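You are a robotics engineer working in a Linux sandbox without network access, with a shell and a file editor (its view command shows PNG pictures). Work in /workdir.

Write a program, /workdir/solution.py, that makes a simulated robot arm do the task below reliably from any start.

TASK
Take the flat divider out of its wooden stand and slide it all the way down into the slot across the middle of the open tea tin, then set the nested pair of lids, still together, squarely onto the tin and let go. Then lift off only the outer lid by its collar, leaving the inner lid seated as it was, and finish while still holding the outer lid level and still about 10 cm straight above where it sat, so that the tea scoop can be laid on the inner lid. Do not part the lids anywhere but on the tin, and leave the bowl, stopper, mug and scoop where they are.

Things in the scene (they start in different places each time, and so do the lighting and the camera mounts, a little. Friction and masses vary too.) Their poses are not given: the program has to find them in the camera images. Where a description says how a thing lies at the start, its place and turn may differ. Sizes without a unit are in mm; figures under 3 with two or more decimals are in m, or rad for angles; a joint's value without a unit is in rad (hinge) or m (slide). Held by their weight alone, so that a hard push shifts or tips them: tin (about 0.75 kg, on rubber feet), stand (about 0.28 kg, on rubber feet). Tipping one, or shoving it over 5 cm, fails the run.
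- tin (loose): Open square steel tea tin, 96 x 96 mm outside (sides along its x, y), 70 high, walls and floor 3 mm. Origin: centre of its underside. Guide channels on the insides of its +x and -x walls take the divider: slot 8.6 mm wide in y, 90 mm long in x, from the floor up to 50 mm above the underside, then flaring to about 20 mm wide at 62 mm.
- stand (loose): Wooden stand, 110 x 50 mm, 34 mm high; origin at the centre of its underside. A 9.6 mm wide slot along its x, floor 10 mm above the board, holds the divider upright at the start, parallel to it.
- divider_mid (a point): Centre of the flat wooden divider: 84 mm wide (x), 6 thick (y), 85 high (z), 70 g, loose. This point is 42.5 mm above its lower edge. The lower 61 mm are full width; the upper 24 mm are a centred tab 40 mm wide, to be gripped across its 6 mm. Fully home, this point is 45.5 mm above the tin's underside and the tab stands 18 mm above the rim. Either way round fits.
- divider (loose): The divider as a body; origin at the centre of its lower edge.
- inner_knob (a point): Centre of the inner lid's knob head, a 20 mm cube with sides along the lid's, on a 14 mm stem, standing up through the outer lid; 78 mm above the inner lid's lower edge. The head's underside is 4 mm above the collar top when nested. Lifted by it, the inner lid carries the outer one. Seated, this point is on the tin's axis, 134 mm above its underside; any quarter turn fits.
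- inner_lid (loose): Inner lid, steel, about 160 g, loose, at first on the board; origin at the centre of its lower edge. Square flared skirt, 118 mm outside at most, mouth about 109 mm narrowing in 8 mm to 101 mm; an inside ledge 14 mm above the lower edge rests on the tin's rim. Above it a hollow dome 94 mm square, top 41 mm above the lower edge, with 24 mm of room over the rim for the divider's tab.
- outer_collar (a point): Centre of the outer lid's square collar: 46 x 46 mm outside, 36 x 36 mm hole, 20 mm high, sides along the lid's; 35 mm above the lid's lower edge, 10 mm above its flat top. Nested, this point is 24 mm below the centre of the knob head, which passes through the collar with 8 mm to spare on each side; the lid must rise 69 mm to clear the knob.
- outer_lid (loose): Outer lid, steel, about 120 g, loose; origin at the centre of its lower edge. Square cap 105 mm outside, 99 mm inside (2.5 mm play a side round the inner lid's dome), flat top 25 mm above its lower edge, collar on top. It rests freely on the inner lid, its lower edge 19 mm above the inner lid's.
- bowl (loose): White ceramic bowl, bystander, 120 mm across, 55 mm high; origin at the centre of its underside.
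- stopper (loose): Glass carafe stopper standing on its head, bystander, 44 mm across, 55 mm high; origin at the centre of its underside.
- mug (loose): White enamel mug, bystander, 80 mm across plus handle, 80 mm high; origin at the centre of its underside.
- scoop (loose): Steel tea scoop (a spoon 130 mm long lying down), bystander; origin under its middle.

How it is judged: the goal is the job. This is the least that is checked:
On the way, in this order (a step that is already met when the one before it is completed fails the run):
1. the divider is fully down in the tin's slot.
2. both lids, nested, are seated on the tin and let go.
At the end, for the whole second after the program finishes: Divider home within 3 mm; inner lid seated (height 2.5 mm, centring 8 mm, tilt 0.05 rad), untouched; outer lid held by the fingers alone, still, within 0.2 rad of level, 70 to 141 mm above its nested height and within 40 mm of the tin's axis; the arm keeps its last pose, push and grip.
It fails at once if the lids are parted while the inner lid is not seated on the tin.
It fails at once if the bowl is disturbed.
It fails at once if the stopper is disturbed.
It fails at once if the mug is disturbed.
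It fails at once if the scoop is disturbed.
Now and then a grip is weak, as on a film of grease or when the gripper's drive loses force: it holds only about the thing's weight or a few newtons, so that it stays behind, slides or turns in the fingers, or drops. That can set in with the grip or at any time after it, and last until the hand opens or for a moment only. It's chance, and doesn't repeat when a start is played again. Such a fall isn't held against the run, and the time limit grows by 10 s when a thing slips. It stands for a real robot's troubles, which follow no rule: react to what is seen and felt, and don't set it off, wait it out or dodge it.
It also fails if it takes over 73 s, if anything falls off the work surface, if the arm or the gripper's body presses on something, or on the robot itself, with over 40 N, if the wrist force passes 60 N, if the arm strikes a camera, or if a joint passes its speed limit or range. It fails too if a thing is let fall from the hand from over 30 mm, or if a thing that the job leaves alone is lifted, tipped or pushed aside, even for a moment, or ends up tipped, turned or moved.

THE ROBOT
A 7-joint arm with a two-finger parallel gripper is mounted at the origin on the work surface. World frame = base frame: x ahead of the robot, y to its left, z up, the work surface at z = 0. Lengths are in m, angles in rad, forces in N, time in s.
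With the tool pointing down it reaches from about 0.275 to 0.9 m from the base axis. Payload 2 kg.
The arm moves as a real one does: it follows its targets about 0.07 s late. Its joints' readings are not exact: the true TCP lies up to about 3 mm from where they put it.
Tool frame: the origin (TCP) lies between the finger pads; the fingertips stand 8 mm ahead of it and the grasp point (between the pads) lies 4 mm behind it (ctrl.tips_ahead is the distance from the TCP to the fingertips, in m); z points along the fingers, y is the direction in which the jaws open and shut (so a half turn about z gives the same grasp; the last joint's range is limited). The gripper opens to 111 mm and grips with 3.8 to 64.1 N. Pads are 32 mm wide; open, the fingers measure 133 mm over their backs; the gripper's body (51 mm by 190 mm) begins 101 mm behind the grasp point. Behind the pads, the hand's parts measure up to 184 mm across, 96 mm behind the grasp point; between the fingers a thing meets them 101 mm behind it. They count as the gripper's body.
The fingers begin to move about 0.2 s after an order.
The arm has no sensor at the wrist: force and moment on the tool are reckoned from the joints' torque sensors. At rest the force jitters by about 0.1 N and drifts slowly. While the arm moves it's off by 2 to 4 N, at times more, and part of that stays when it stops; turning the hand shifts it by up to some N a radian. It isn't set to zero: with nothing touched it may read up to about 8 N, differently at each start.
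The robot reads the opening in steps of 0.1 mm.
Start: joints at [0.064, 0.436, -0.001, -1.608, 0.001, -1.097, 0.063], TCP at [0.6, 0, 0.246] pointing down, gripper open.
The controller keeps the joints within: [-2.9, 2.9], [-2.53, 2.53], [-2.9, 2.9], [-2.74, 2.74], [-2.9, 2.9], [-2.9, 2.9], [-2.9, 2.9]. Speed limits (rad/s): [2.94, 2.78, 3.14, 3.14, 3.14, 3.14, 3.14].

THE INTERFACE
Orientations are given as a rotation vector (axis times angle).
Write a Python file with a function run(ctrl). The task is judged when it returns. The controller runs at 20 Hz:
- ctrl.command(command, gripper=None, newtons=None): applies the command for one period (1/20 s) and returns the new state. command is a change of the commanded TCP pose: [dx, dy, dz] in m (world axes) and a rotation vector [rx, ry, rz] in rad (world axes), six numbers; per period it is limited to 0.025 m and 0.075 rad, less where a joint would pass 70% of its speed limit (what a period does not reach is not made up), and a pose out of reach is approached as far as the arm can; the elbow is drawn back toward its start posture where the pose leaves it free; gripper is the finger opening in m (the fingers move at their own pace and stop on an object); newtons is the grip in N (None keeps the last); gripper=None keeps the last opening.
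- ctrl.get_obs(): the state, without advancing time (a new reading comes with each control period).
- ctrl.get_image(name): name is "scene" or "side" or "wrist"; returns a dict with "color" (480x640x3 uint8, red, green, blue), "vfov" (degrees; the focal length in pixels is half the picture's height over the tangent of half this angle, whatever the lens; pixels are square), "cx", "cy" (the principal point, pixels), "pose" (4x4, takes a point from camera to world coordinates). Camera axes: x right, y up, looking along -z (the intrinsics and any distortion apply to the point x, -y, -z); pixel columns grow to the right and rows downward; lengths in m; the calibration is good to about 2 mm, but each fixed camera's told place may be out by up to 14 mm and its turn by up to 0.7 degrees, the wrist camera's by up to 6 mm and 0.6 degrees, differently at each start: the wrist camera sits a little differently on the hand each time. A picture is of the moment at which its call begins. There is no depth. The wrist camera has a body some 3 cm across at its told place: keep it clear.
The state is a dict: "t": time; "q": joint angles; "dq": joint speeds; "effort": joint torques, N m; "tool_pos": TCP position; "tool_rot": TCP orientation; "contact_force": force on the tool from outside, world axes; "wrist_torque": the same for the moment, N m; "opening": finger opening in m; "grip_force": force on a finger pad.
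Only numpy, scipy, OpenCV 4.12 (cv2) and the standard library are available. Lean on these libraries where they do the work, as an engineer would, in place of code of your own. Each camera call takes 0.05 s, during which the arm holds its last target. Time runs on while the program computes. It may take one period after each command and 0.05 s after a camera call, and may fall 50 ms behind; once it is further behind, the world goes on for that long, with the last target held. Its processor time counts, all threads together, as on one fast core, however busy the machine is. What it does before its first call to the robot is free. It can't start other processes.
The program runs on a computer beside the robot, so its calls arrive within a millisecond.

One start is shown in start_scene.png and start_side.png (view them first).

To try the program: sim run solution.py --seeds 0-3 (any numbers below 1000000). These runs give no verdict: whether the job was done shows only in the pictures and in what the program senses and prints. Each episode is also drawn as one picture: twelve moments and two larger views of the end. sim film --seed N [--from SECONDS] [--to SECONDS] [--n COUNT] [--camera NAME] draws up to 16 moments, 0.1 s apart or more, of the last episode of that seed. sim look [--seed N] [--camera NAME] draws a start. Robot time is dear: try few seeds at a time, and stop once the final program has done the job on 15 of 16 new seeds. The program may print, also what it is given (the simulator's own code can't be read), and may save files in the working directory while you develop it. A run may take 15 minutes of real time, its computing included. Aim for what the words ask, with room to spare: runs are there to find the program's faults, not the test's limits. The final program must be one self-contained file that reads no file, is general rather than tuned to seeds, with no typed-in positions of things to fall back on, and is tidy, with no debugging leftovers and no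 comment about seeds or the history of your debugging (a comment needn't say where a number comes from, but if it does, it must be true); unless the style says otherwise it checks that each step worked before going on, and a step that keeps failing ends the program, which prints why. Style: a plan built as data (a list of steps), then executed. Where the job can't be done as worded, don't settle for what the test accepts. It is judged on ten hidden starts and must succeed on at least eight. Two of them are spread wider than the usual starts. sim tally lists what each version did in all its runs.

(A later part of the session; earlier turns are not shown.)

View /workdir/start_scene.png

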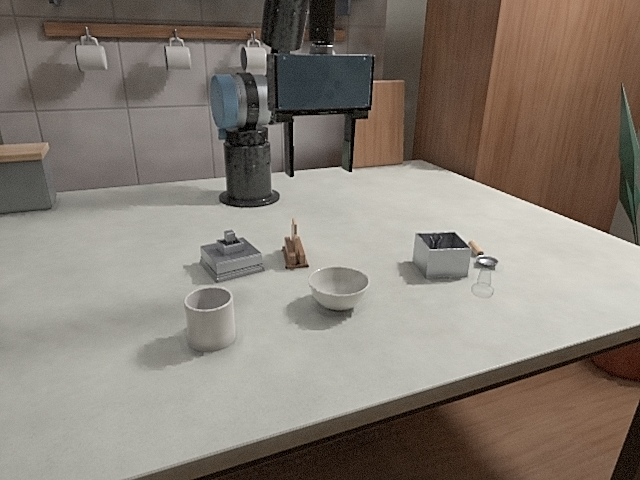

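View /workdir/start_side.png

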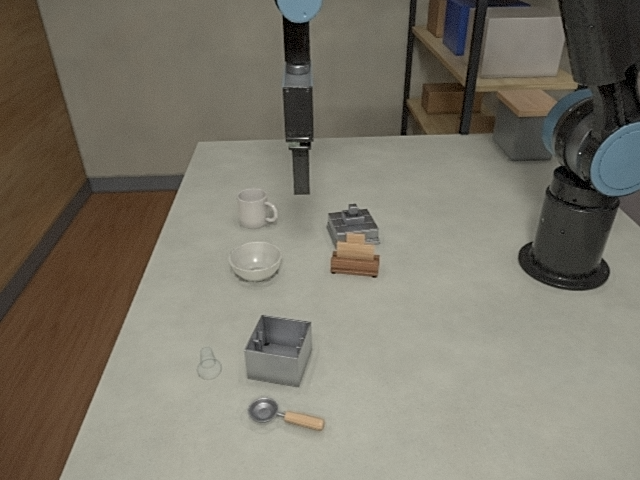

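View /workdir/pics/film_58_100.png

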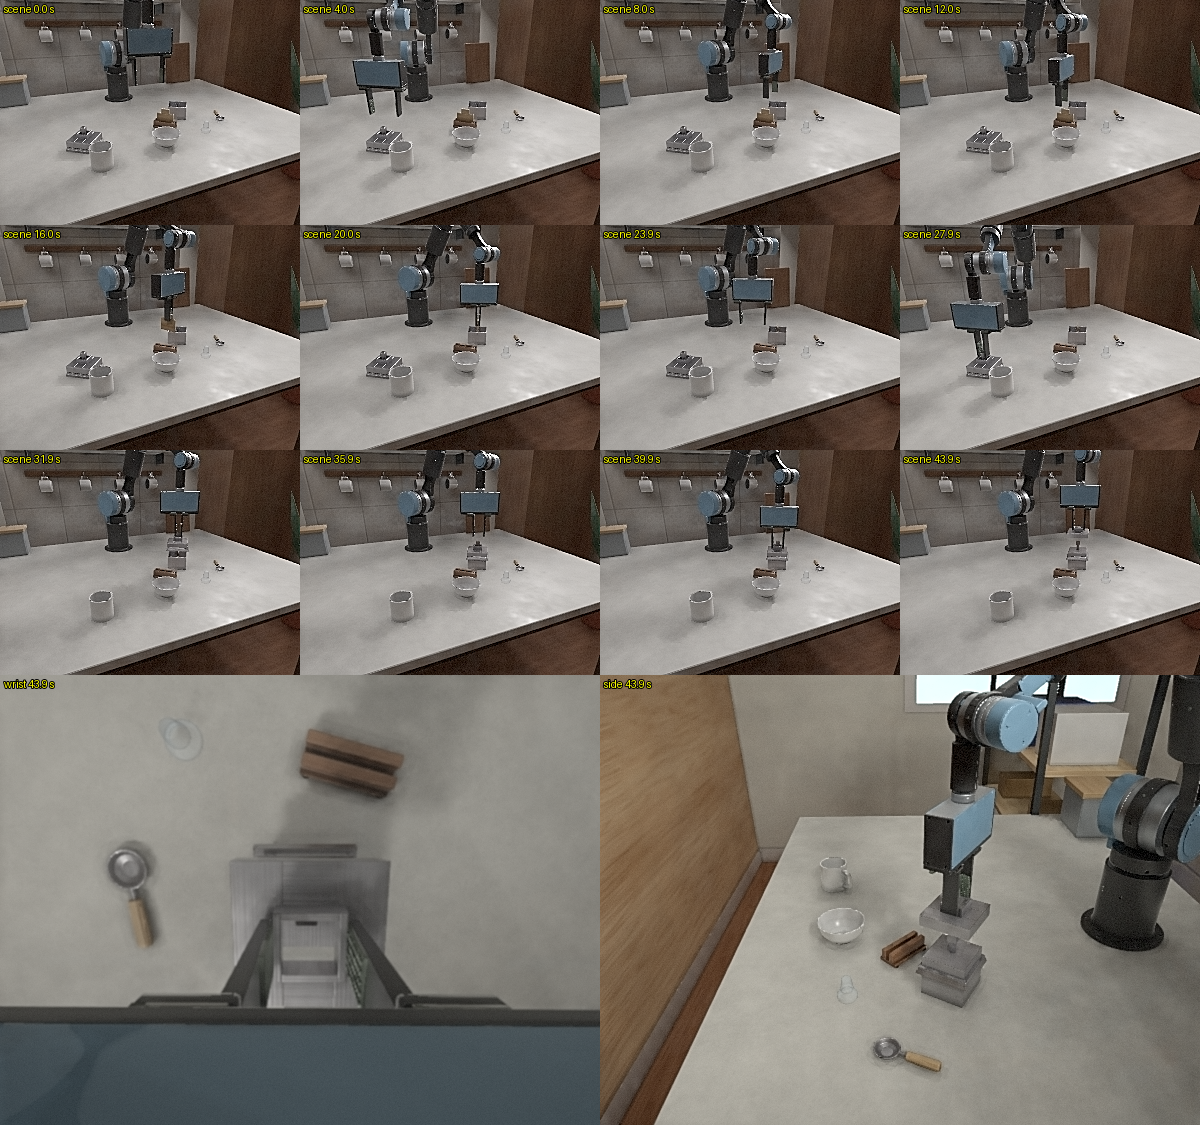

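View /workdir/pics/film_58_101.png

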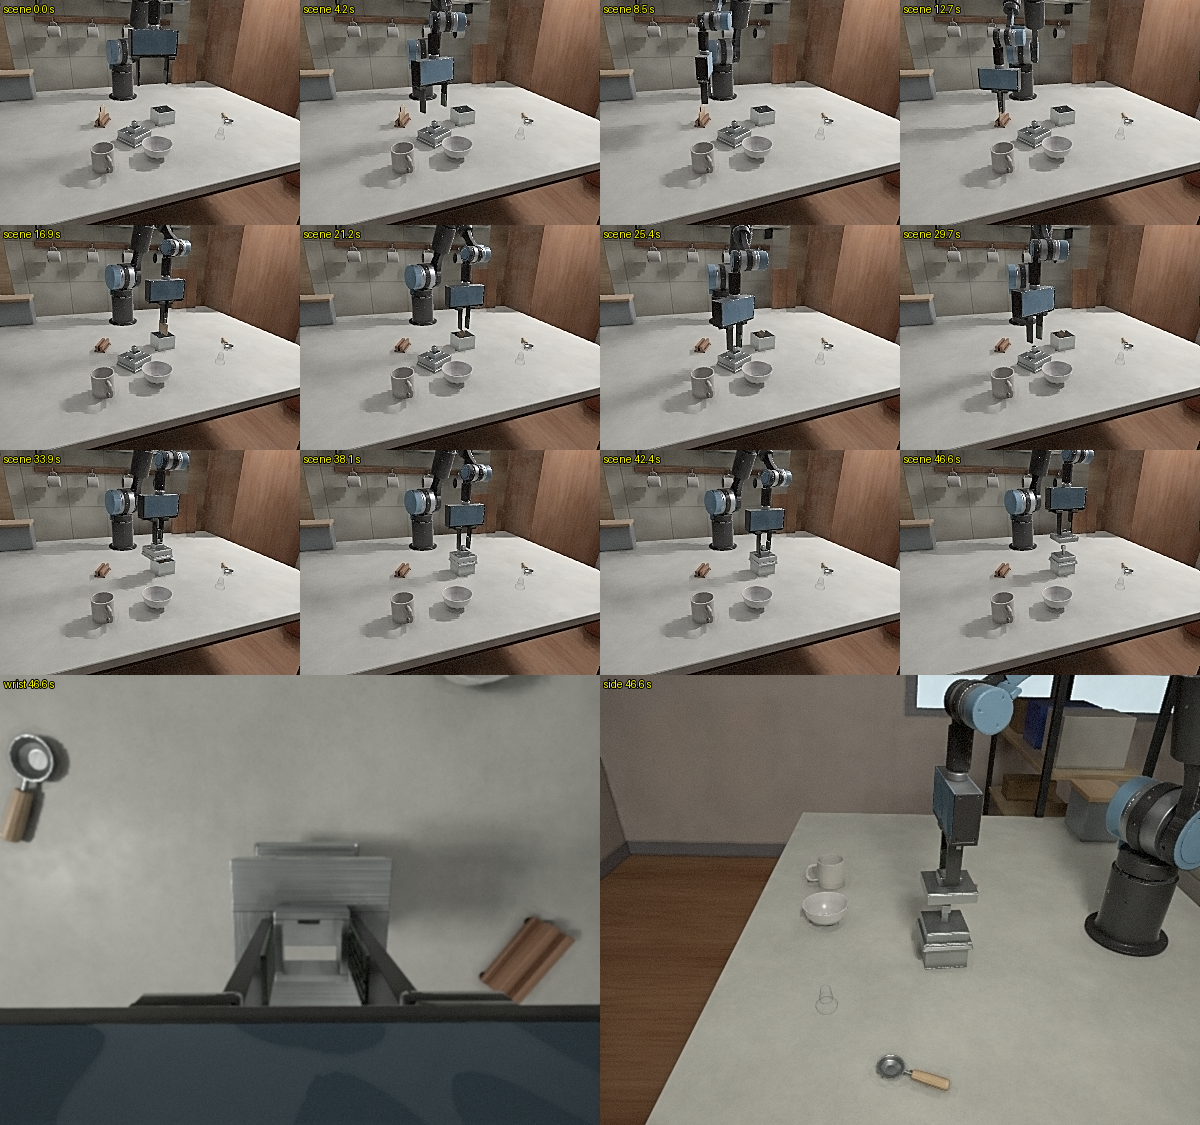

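```bash
cd /workdir && sim run solution.py --seeds 104-109 > final_b.txt; grep -v ": done" final_b.txt
```

```text
seed 104: ran (47.18 s, 2.42 s of it while the program computed)
  peaks (forces smoothed over 0.04 s; joint_speed as a share of its limit): {'wrist_N': 16.19, 'joint_speed': 0.41}
  printed:
     28.2 s  lift the lids: failed, the grip is weak
    Finished: holding the outer lid above the closed tin.
seed 105: ran (45.83 s, 2.23 s of it while the program computed)
  peaks (forces smoothed over 0.04 s; joint_speed as a share of its limit): {'wrist_N': 11.5, 'joint_speed': 0.41}
  printed:
    Finished: holding the outer lid above the closed tin.
seed 106: ran (41.18 s, 2.27 s of it while the program computed)
  peaks (forces smoothed over 0.04 s; joint_speed as a share of its limit): {'wrist_N': 14.77, 'joint_speed': 0.41}
  printed:
    Finished: holding the outer lid above the closed tin.
seed 107: ran (41.27 s, 2.17 s of it while the program computed)
  peaks (forces smoothed over 0.04 s; joint_speed as a share of its limit): {'wrist_N': 13.93, 'joint_speed': 0.41}
  printed:
    Finished: holding the outer lid above the closed tin.
seed 108: ran (48.47 s, 2.32 s of it while the program computed)
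  peaks (forces smoothed over 0.04 s; joint_speed as a share of its limit): {'wrist_N': 7.59, 'joint_speed': 0.41}
  printed:
     29.5 s  lift the lids: failed, the grip is weak
    Finished: holding the outer lid above the closed tin.
seed 109: ran (46.81 s, 2.31 s of it while the program computed)
  peaks (forces smoothed over 0.04 s; joint_speed as a share of its limit): {'wrist_N': 11.33, 'joint_speed': 0.41}
  printed:
    Finished: holding the outer lid above the closed tin.
seed 104 drawn, picture: /workdir/pics/film_64_104.png
seed 105 drawn, picture: /workdir/pics/film_64_105.png
seed 106 drawn, picture: /workdir/pics/film_64_106.png
seed 107 drawn, picture: /workdir/pics/film_64_107.png
seed 108 drawn, picture: /workdir/pics/film_64_108.png
seed 109 drawn, picture: /workdir/pics/film_64_109.png
6 run
```

```bash
cd /workdir && sim run solution.py --seeds 110-115 > final_c.txt; grep -v ": done" final_c.txt
```

```text
seed 110: ran (43.3 s, 2.15 s of it while the program computed)
  peaks (forces smoothed over 0.04 s; joint_speed as a share of its limit): {'wrist_N': 16.91, 'joint_speed': 0.42}
  printed:
    Finished: holding the outer lid above the closed tin.
seed 111: ran (50.83 s, 2.43 s of it while the program computed)
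  peaks (forces smoothed over 0.04 s; joint_speed as a share of its limit): {'wrist_N': 10.9, 'joint_speed': 0.45}
  printed:
     13.7 s  lift the divider: failed, the grip is weak
     18.4 s  lift the divider: failed, the grip is weak
    Finished: holding the outer lid above the closed tin.
seed 112: ran (50.91 s, 2.51 s of it while the program computed)
  peaks (forces smoothed over 0.04 s; joint_speed as a share of its limit): {'wrist_N': 20.89, 'joint_speed': 0.41}
  printed:
     26.4 s  lift the lids: failed, it slipped out of the fingers
     43.2 s  lift the outer lid: failed, the grip is weak
    Finished: holding the outer lid above the closed tin.
seed 113: ran (45.5 s, 2.6 s of it while the program computed)
  peaks (forces smoothed over 0.04 s; joint_speed as a share of its limit): {'wrist_N': 17.42, 'joint_speed': 0.41}
  printed:
     26.7 s  lift the lids: failed, it slipped out of the fingers
    Finished: holding the outer lid above the closed tin.
seed 114: ran (40.58 s, 2.27 s of it while the program computed)
  peaks (forces smoothed over 0.04 s; joint_speed as a share of its limit): {'wrist_N': 15.07, 'joint_speed': 0.4}
  printed:
    Finished: holding the outer lid above the closed tin.
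seed 115: ran (50.16 s, 2.26 s of it while the program computed)
  peaks (forces smoothed over 0.04 s; joint_speed as a share of its limit): {'wrist_N': 26.45, 'joint_speed': 0.4}
  printed:
     17.6 s  lift the divider: failed, the grip is weak
    Finished: holding the outer lid above the closed tin.
seed 110 drawn, picture: /workdir/pics/film_70_110.png
seed 111 drawn, picture: /workdir/pics/film_70_111.png
seed 112 drawn, picture: /workdir/pics/film_70_112.png
seed 113 drawn, picture: /workdir/pics/film_70_113.png
seed 114 drawn, picture: /workdir/pics/film_70_114.png
seed 115 drawn, picture: /workdir/pics/film_70_115.png
6 run
```

```bash
cd /workdir && cat > ends.py <<'EOF'
import cv2,glob,numpy as np
fs=[sorted(glob.glob(f'pics/film_*_{s}.png'))[-1] for s in range(100,116)]
for k in range(2):
    t=[]
    for f in fs[8*k:8*k+8]:
        im=cv2.imread(f); side=im[675:,600:][120:450,130:530]; 
        side=cv2.resize(side,(480,396),interpolation=cv2.INTER_CUBIC)
        cv2.putText(side,f[-7:-4],(5,25),0,.8,(0,255,255),2); t.append(side)
    cv2.imwrite(f'ends{k}.png',np.vstack([np.hstack(t[:4]),np.hstack(t[4:])]))
EOF
python3 ends.py; sim film --seed 112 --from 25.3 --to 27.5 --n 12 --camera side; sim film --seed 113 --from 25.6 --to 27.8 --n 12 --camera side; grep -A22 "seed 112: ran" final_c.txt
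```

View /workdir/ends0.png

View /workdir/ends1.png

```text
picture: /workdir/pics/part_3_112.png
picture: /workdir/pics/part_4_113.png
seed 112: ran (50.91 s, 2.51 s of it while the program computed)
  peaks (forces smoothed over 0.04 s; joint_speed as a share of its limit): {'wrist_N': 20.89, 'joint_speed': 0.41}
  printed:
      1.6 s  survey the table: done
      9.7 s  measure the things: done
     12.7 s  grip the divider: done
     14.0 s  lift the divider: done
     15.7 s  carry the divider: done
     20.2 s  slide the divider in: done
     22.0 s  let go of the divider: done
     23.3 s  find the lids: done
     26.0 s  grip the knob: done
     26.4 s  lift the lids: failed, it slipped out of the fingers
     28.2 s  find the lids: done
     30.9 s  grip the knob: done
     32.3 s  lift the lids: done
     33.8 s  carry the lids: done
     37.1 s  seat the lids: done
     38.8 s  let go of the lids: done
     42.2 s  grip the collar: done
     43.2 s  lift the outer lid: failed, the grip is weak
     44.2 s  find the outer lid: done
     46.9 s  grip the collar: done
```

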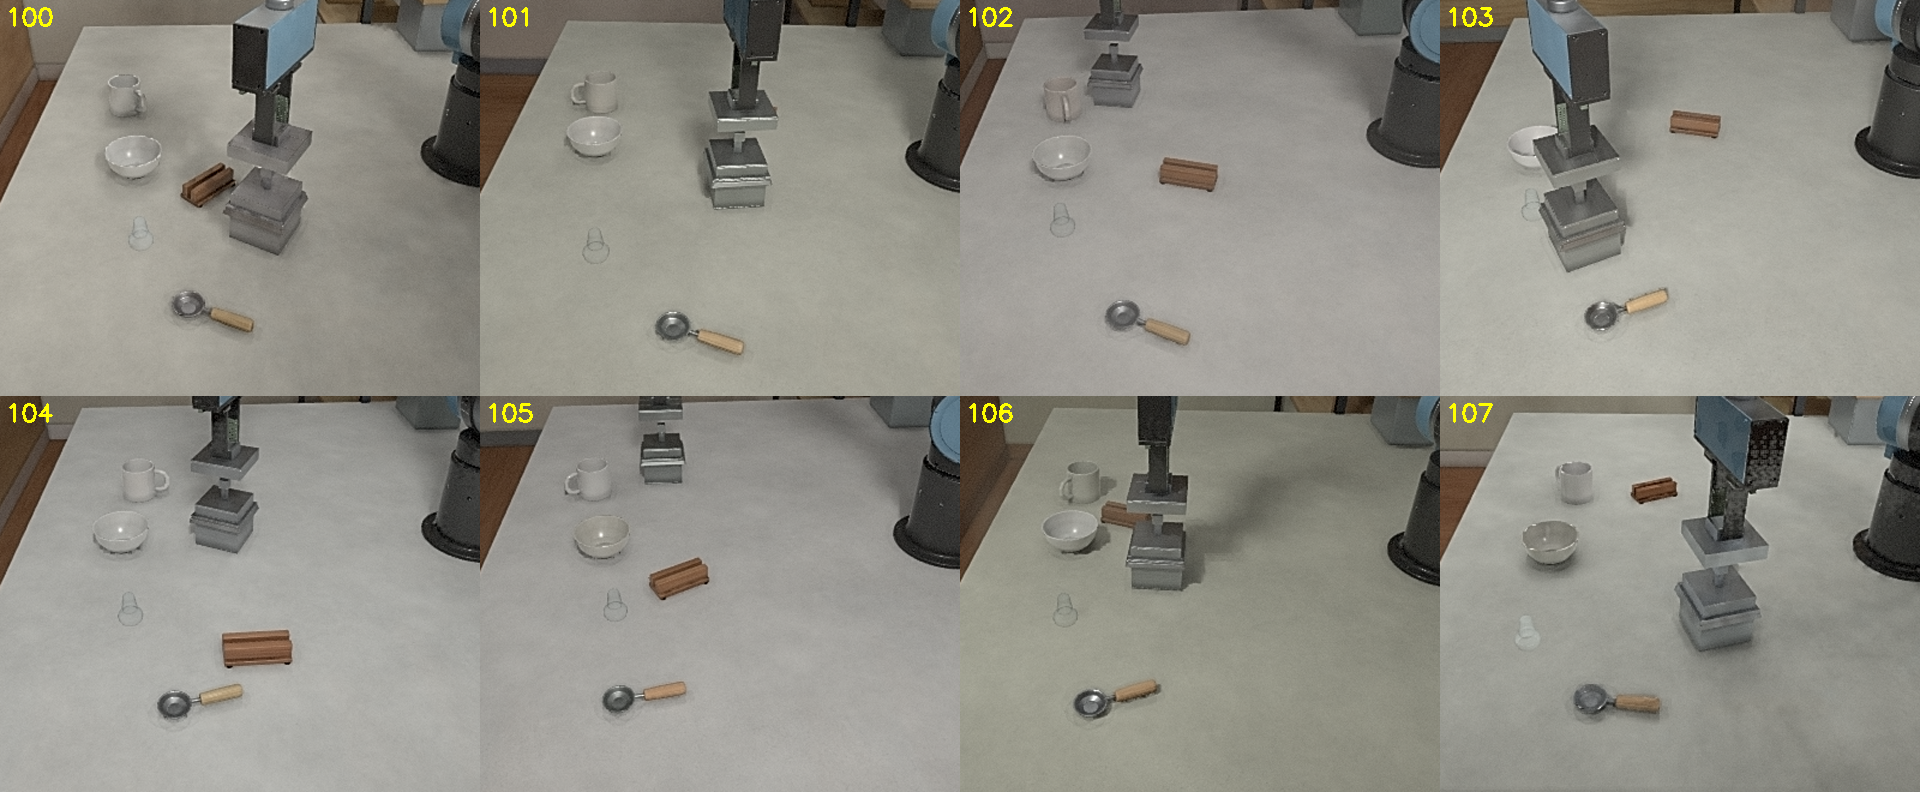

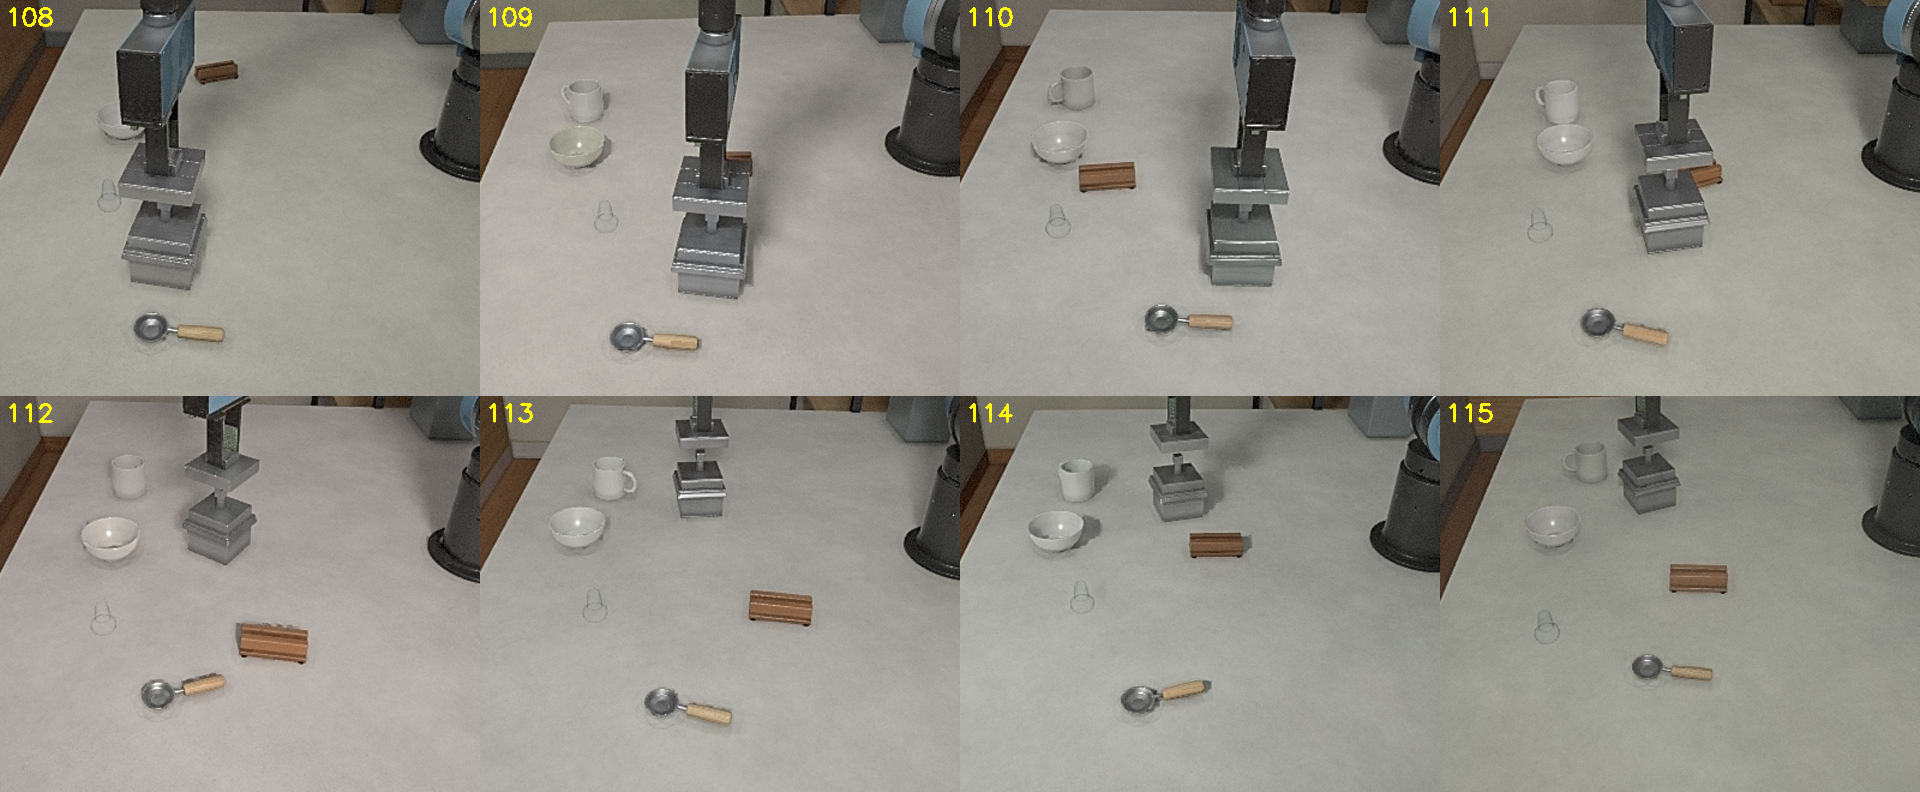

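View /workdir/pics/part_4_113.png

View /workdir/pics/part_3_112.png

```bash
cd /workdir && cat > diffs.py <<'EOF'
import cv2,glob,numpy as np
t=[]
for s in range(100,116):
    im=cv2.imread(sorted(glob.glob(f'pics/film_*_{s}.png'))[-1])
    a,b=[cv2.GaussianBlur(cv2.cvtColor(x,cv2.COLOR_BGR2GRAY),(0,0),.6)[70:200,40:270] for x in (im[:225,:300],im[450:675,900:])]
    o=cv2.resize(cv2.merge([a,a,b]),(460,260),interpolation=cv2.INTER_CUBIC); cv2.putText(o,str(s),(5,25),0,.8,(0,255,255),2); t.append(o)
cv2.imwrite('diffs.png',np.vstack([np.hstack(t[i:i+4]) for i in range(0,16,4)]))
EOF
python3 diffs.py; sim tally | tail -15; grep -A12 "seed 115: ran" final_c.txt
```

View /workdir/diffs.png

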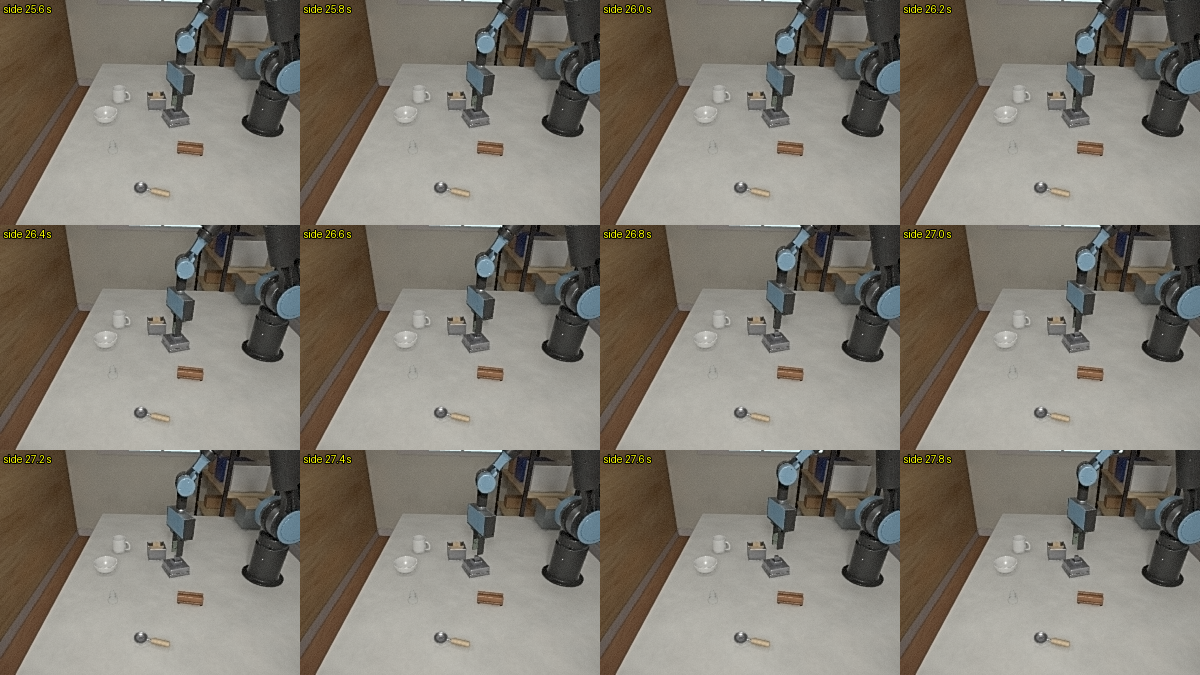

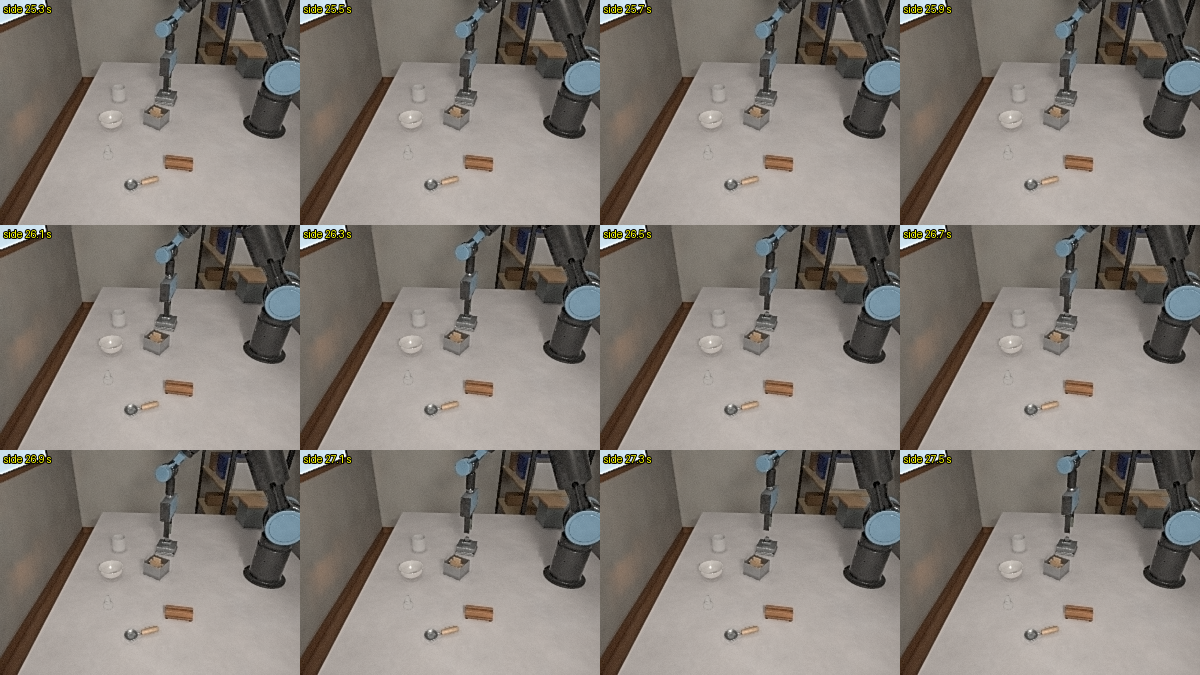

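```text
versions 1-11: 36 runs
version 12, devrun.py: 1 runs, on seeds 5; peak wrist force 12 N, highest fall 66 mm, largest shift of a thing to be left alone 0 mm
version 13, devrun.py: 1 runs, on seeds 4; peak wrist force 14 N, highest fall 13 mm, largest shift of a thing to be left alone 0 mm
version 14, devrun.py: 1 runs, on seeds 0; peak wrist force 11 N, highest fall 64 mm, largest shift of a thing to be left alone 0 mm
version 15, devrun.py: 1 runs, on seeds 8; peak wrist force 13 N, highest fall 57 mm, largest shift of a thing to be left alone 0 mm
version 16, devrun.py: 1 runs, on seeds 1; peak wrist force 19 N, highest fall 30 mm, largest shift of a thing to be left alone 16 mm
version 17, devrun.py: 1 runs, on seeds 2; peak wrist force 15 N, highest fall 66 mm, largest shift of a thing to be left alone 0 mm
version 18, devrun.py: 1 runs, on seeds 9; peak wrist force 10 N, highest fall 1 mm, largest shift of a thing to be left alone 0 mm
version 19, devrun.py: 1 runs, on seeds 10; peak wrist force 11 N, highest fall 0 mm, largest shift of a thing to be left alone 0 mm
version 20, devrun.py: 1 runs, on seeds 8; peak wrist force 14 N, highest fall 70 mm, largest shift of a thing to be left alone 0 mm
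version 21, devrun.py: 1 runs, on seeds 9; peak wrist force 12 N, highest fall 1 mm, largest shift of a thing to be left alone 0 mm
version 22, devrun.py: 8 runs, on seeds 11-18; peak wrist force 27 N, highest fall 0 mm, largest shift of a thing to be left alone 0 mm
version 23, solution.py as it stands: 16 runs, on seeds 100-115; peak wrist force 26 N, highest fall 0 mm, largest shift of a thing to be left alone 0 mm
seed 115: ran (50.16 s, 2.26 s of it while the program computed)
  peaks (forces smoothed over 0.04 s; joint_speed as a share of its limit): {'wrist_N': 26.45, 'joint_speed': 0.4}
  printed:
      1.6 s  survey the table: done
      9.8 s  measure the things: done
     13.0 s  grip the divider: done
     17.6 s  lift the divider: failed, the grip is weak
     18.5 s  find the divider: done
     21.2 s  grip the divider: done
     22.6 s  lift the divider: done
     24.4 s  carry the divider: done
     29.6 s  slide the divider in: done
     31.3 s  let go of the divider: done
```

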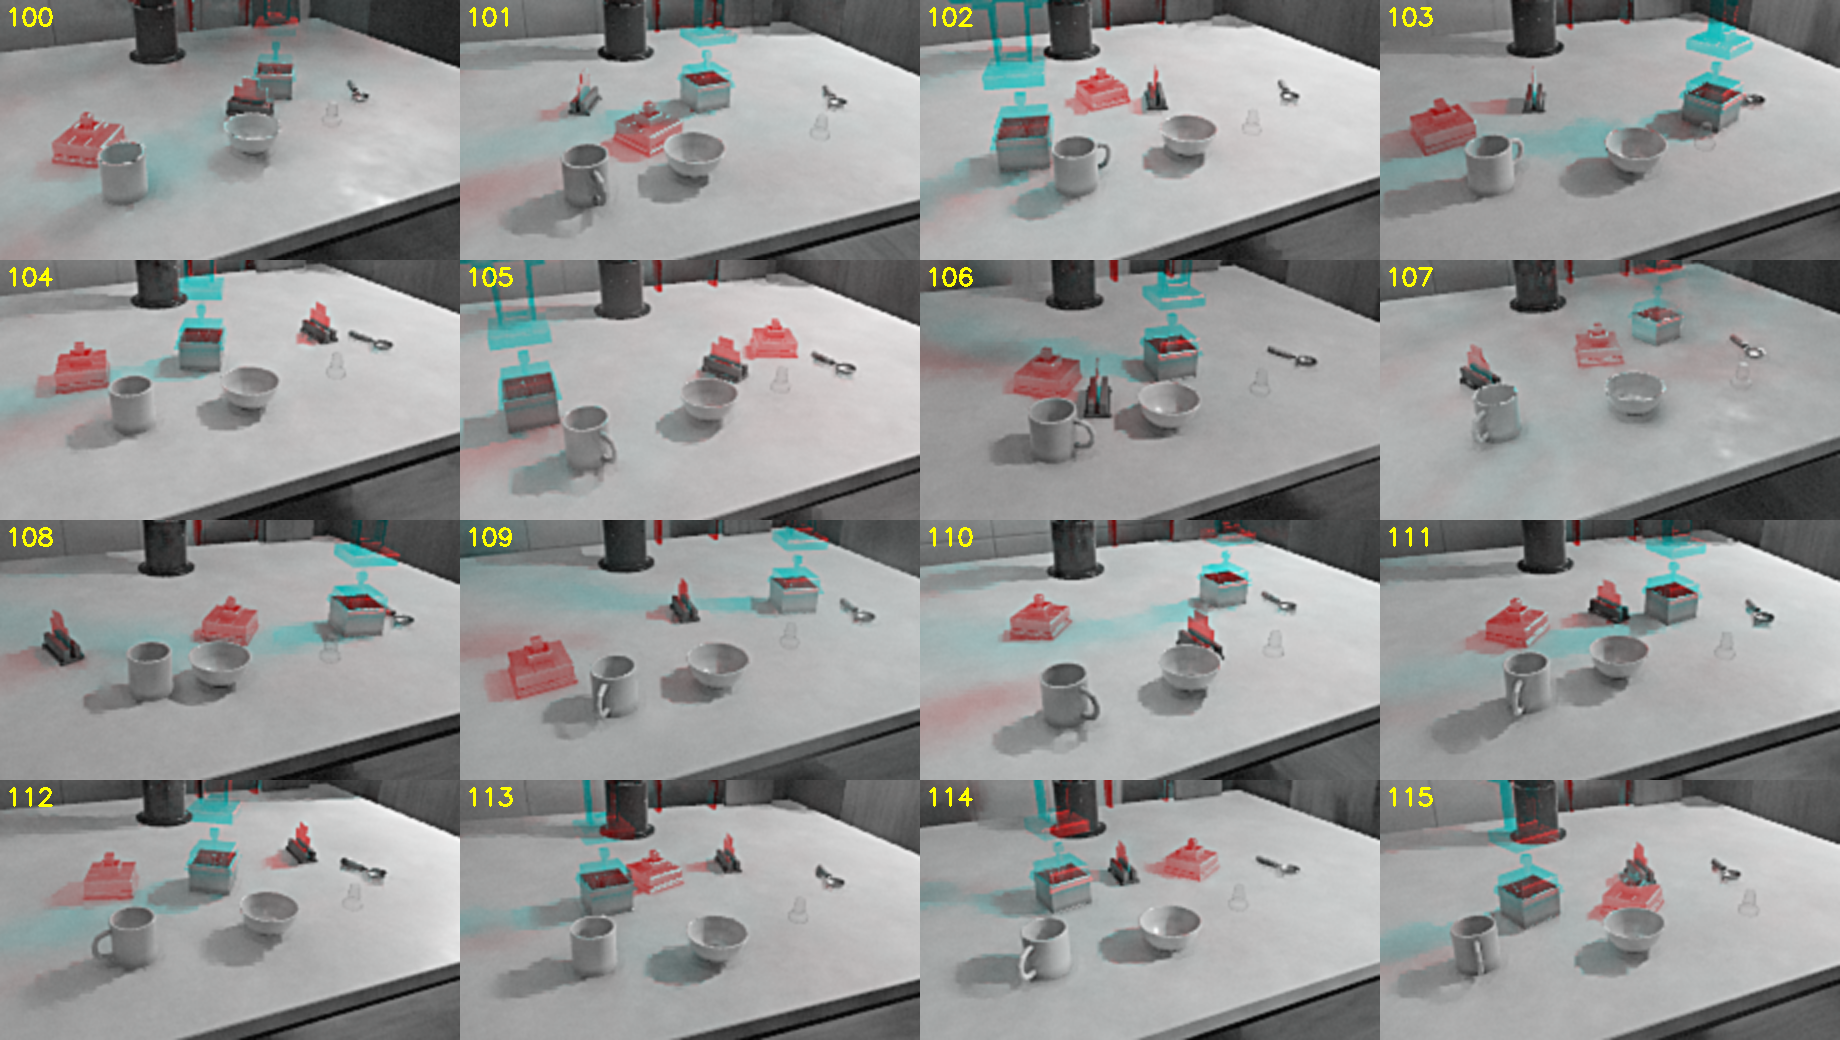

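```bash
cd /workdir && md5sum solution.py && grep -n -i "seed\|debug\|open(\|pickle\|todo" solution.py; python3 - <<'EOF'
import ast,re
s=open('solution.py').read(); t=ast.parse(s)
names=[n.name for n in ast.walk(t) if isinstance(n,(ast.FunctionDef,ast.ClassDef))]+[x.id for n in t.body if isinstance(n,ast.Assign) for tg in n.targets for x in ast.walk(tg) if isinstance(x,ast.Name)]
print('unused:',[n for n in names if len(re.findall(r'\b'+n+r'\b',s))<2])
print([ast.unparse(n) for n in t.body if isinstance(n,(ast.Import,ast.ImportFrom))])
EOF
sim tally | head -5
```

```text
81d795594470410f4d5fa95022ce127d  solution.py
unused: []
['import copy', 'import itertools', 'from collections import Counter, namedtuple', 'from dataclasses import dataclass', 'from functools import cached_property', 'import cv2', 'import numpy as np', 'from numpy.linalg import inv, norm', 'from scipy.spatial.transform import Rotation']
versions 1-11: 36 runs
version 12, devrun.py: 1 runs, on seeds 5; peak wrist force 12 N, highest fall 66 mm, largest shift of a thing to be left alone 0 mm
version 13, devrun.py: 1 runs, on seeds 4; peak wrist force 14 N, highest fall 13 mm, largest shift of a thing to be left alone 0 mm
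version 14, devrun.py: 1 runs, on seeds 0; peak wrist force 11 N, highest fall 64 mm, largest shift of a thing to be left alone 0 mm
version 15, devrun.py: 1 runs, on seeds 8; peak wrist force 13 N, highest fall 57 mm, largest shift of a thing to be left alone 0 mm
```

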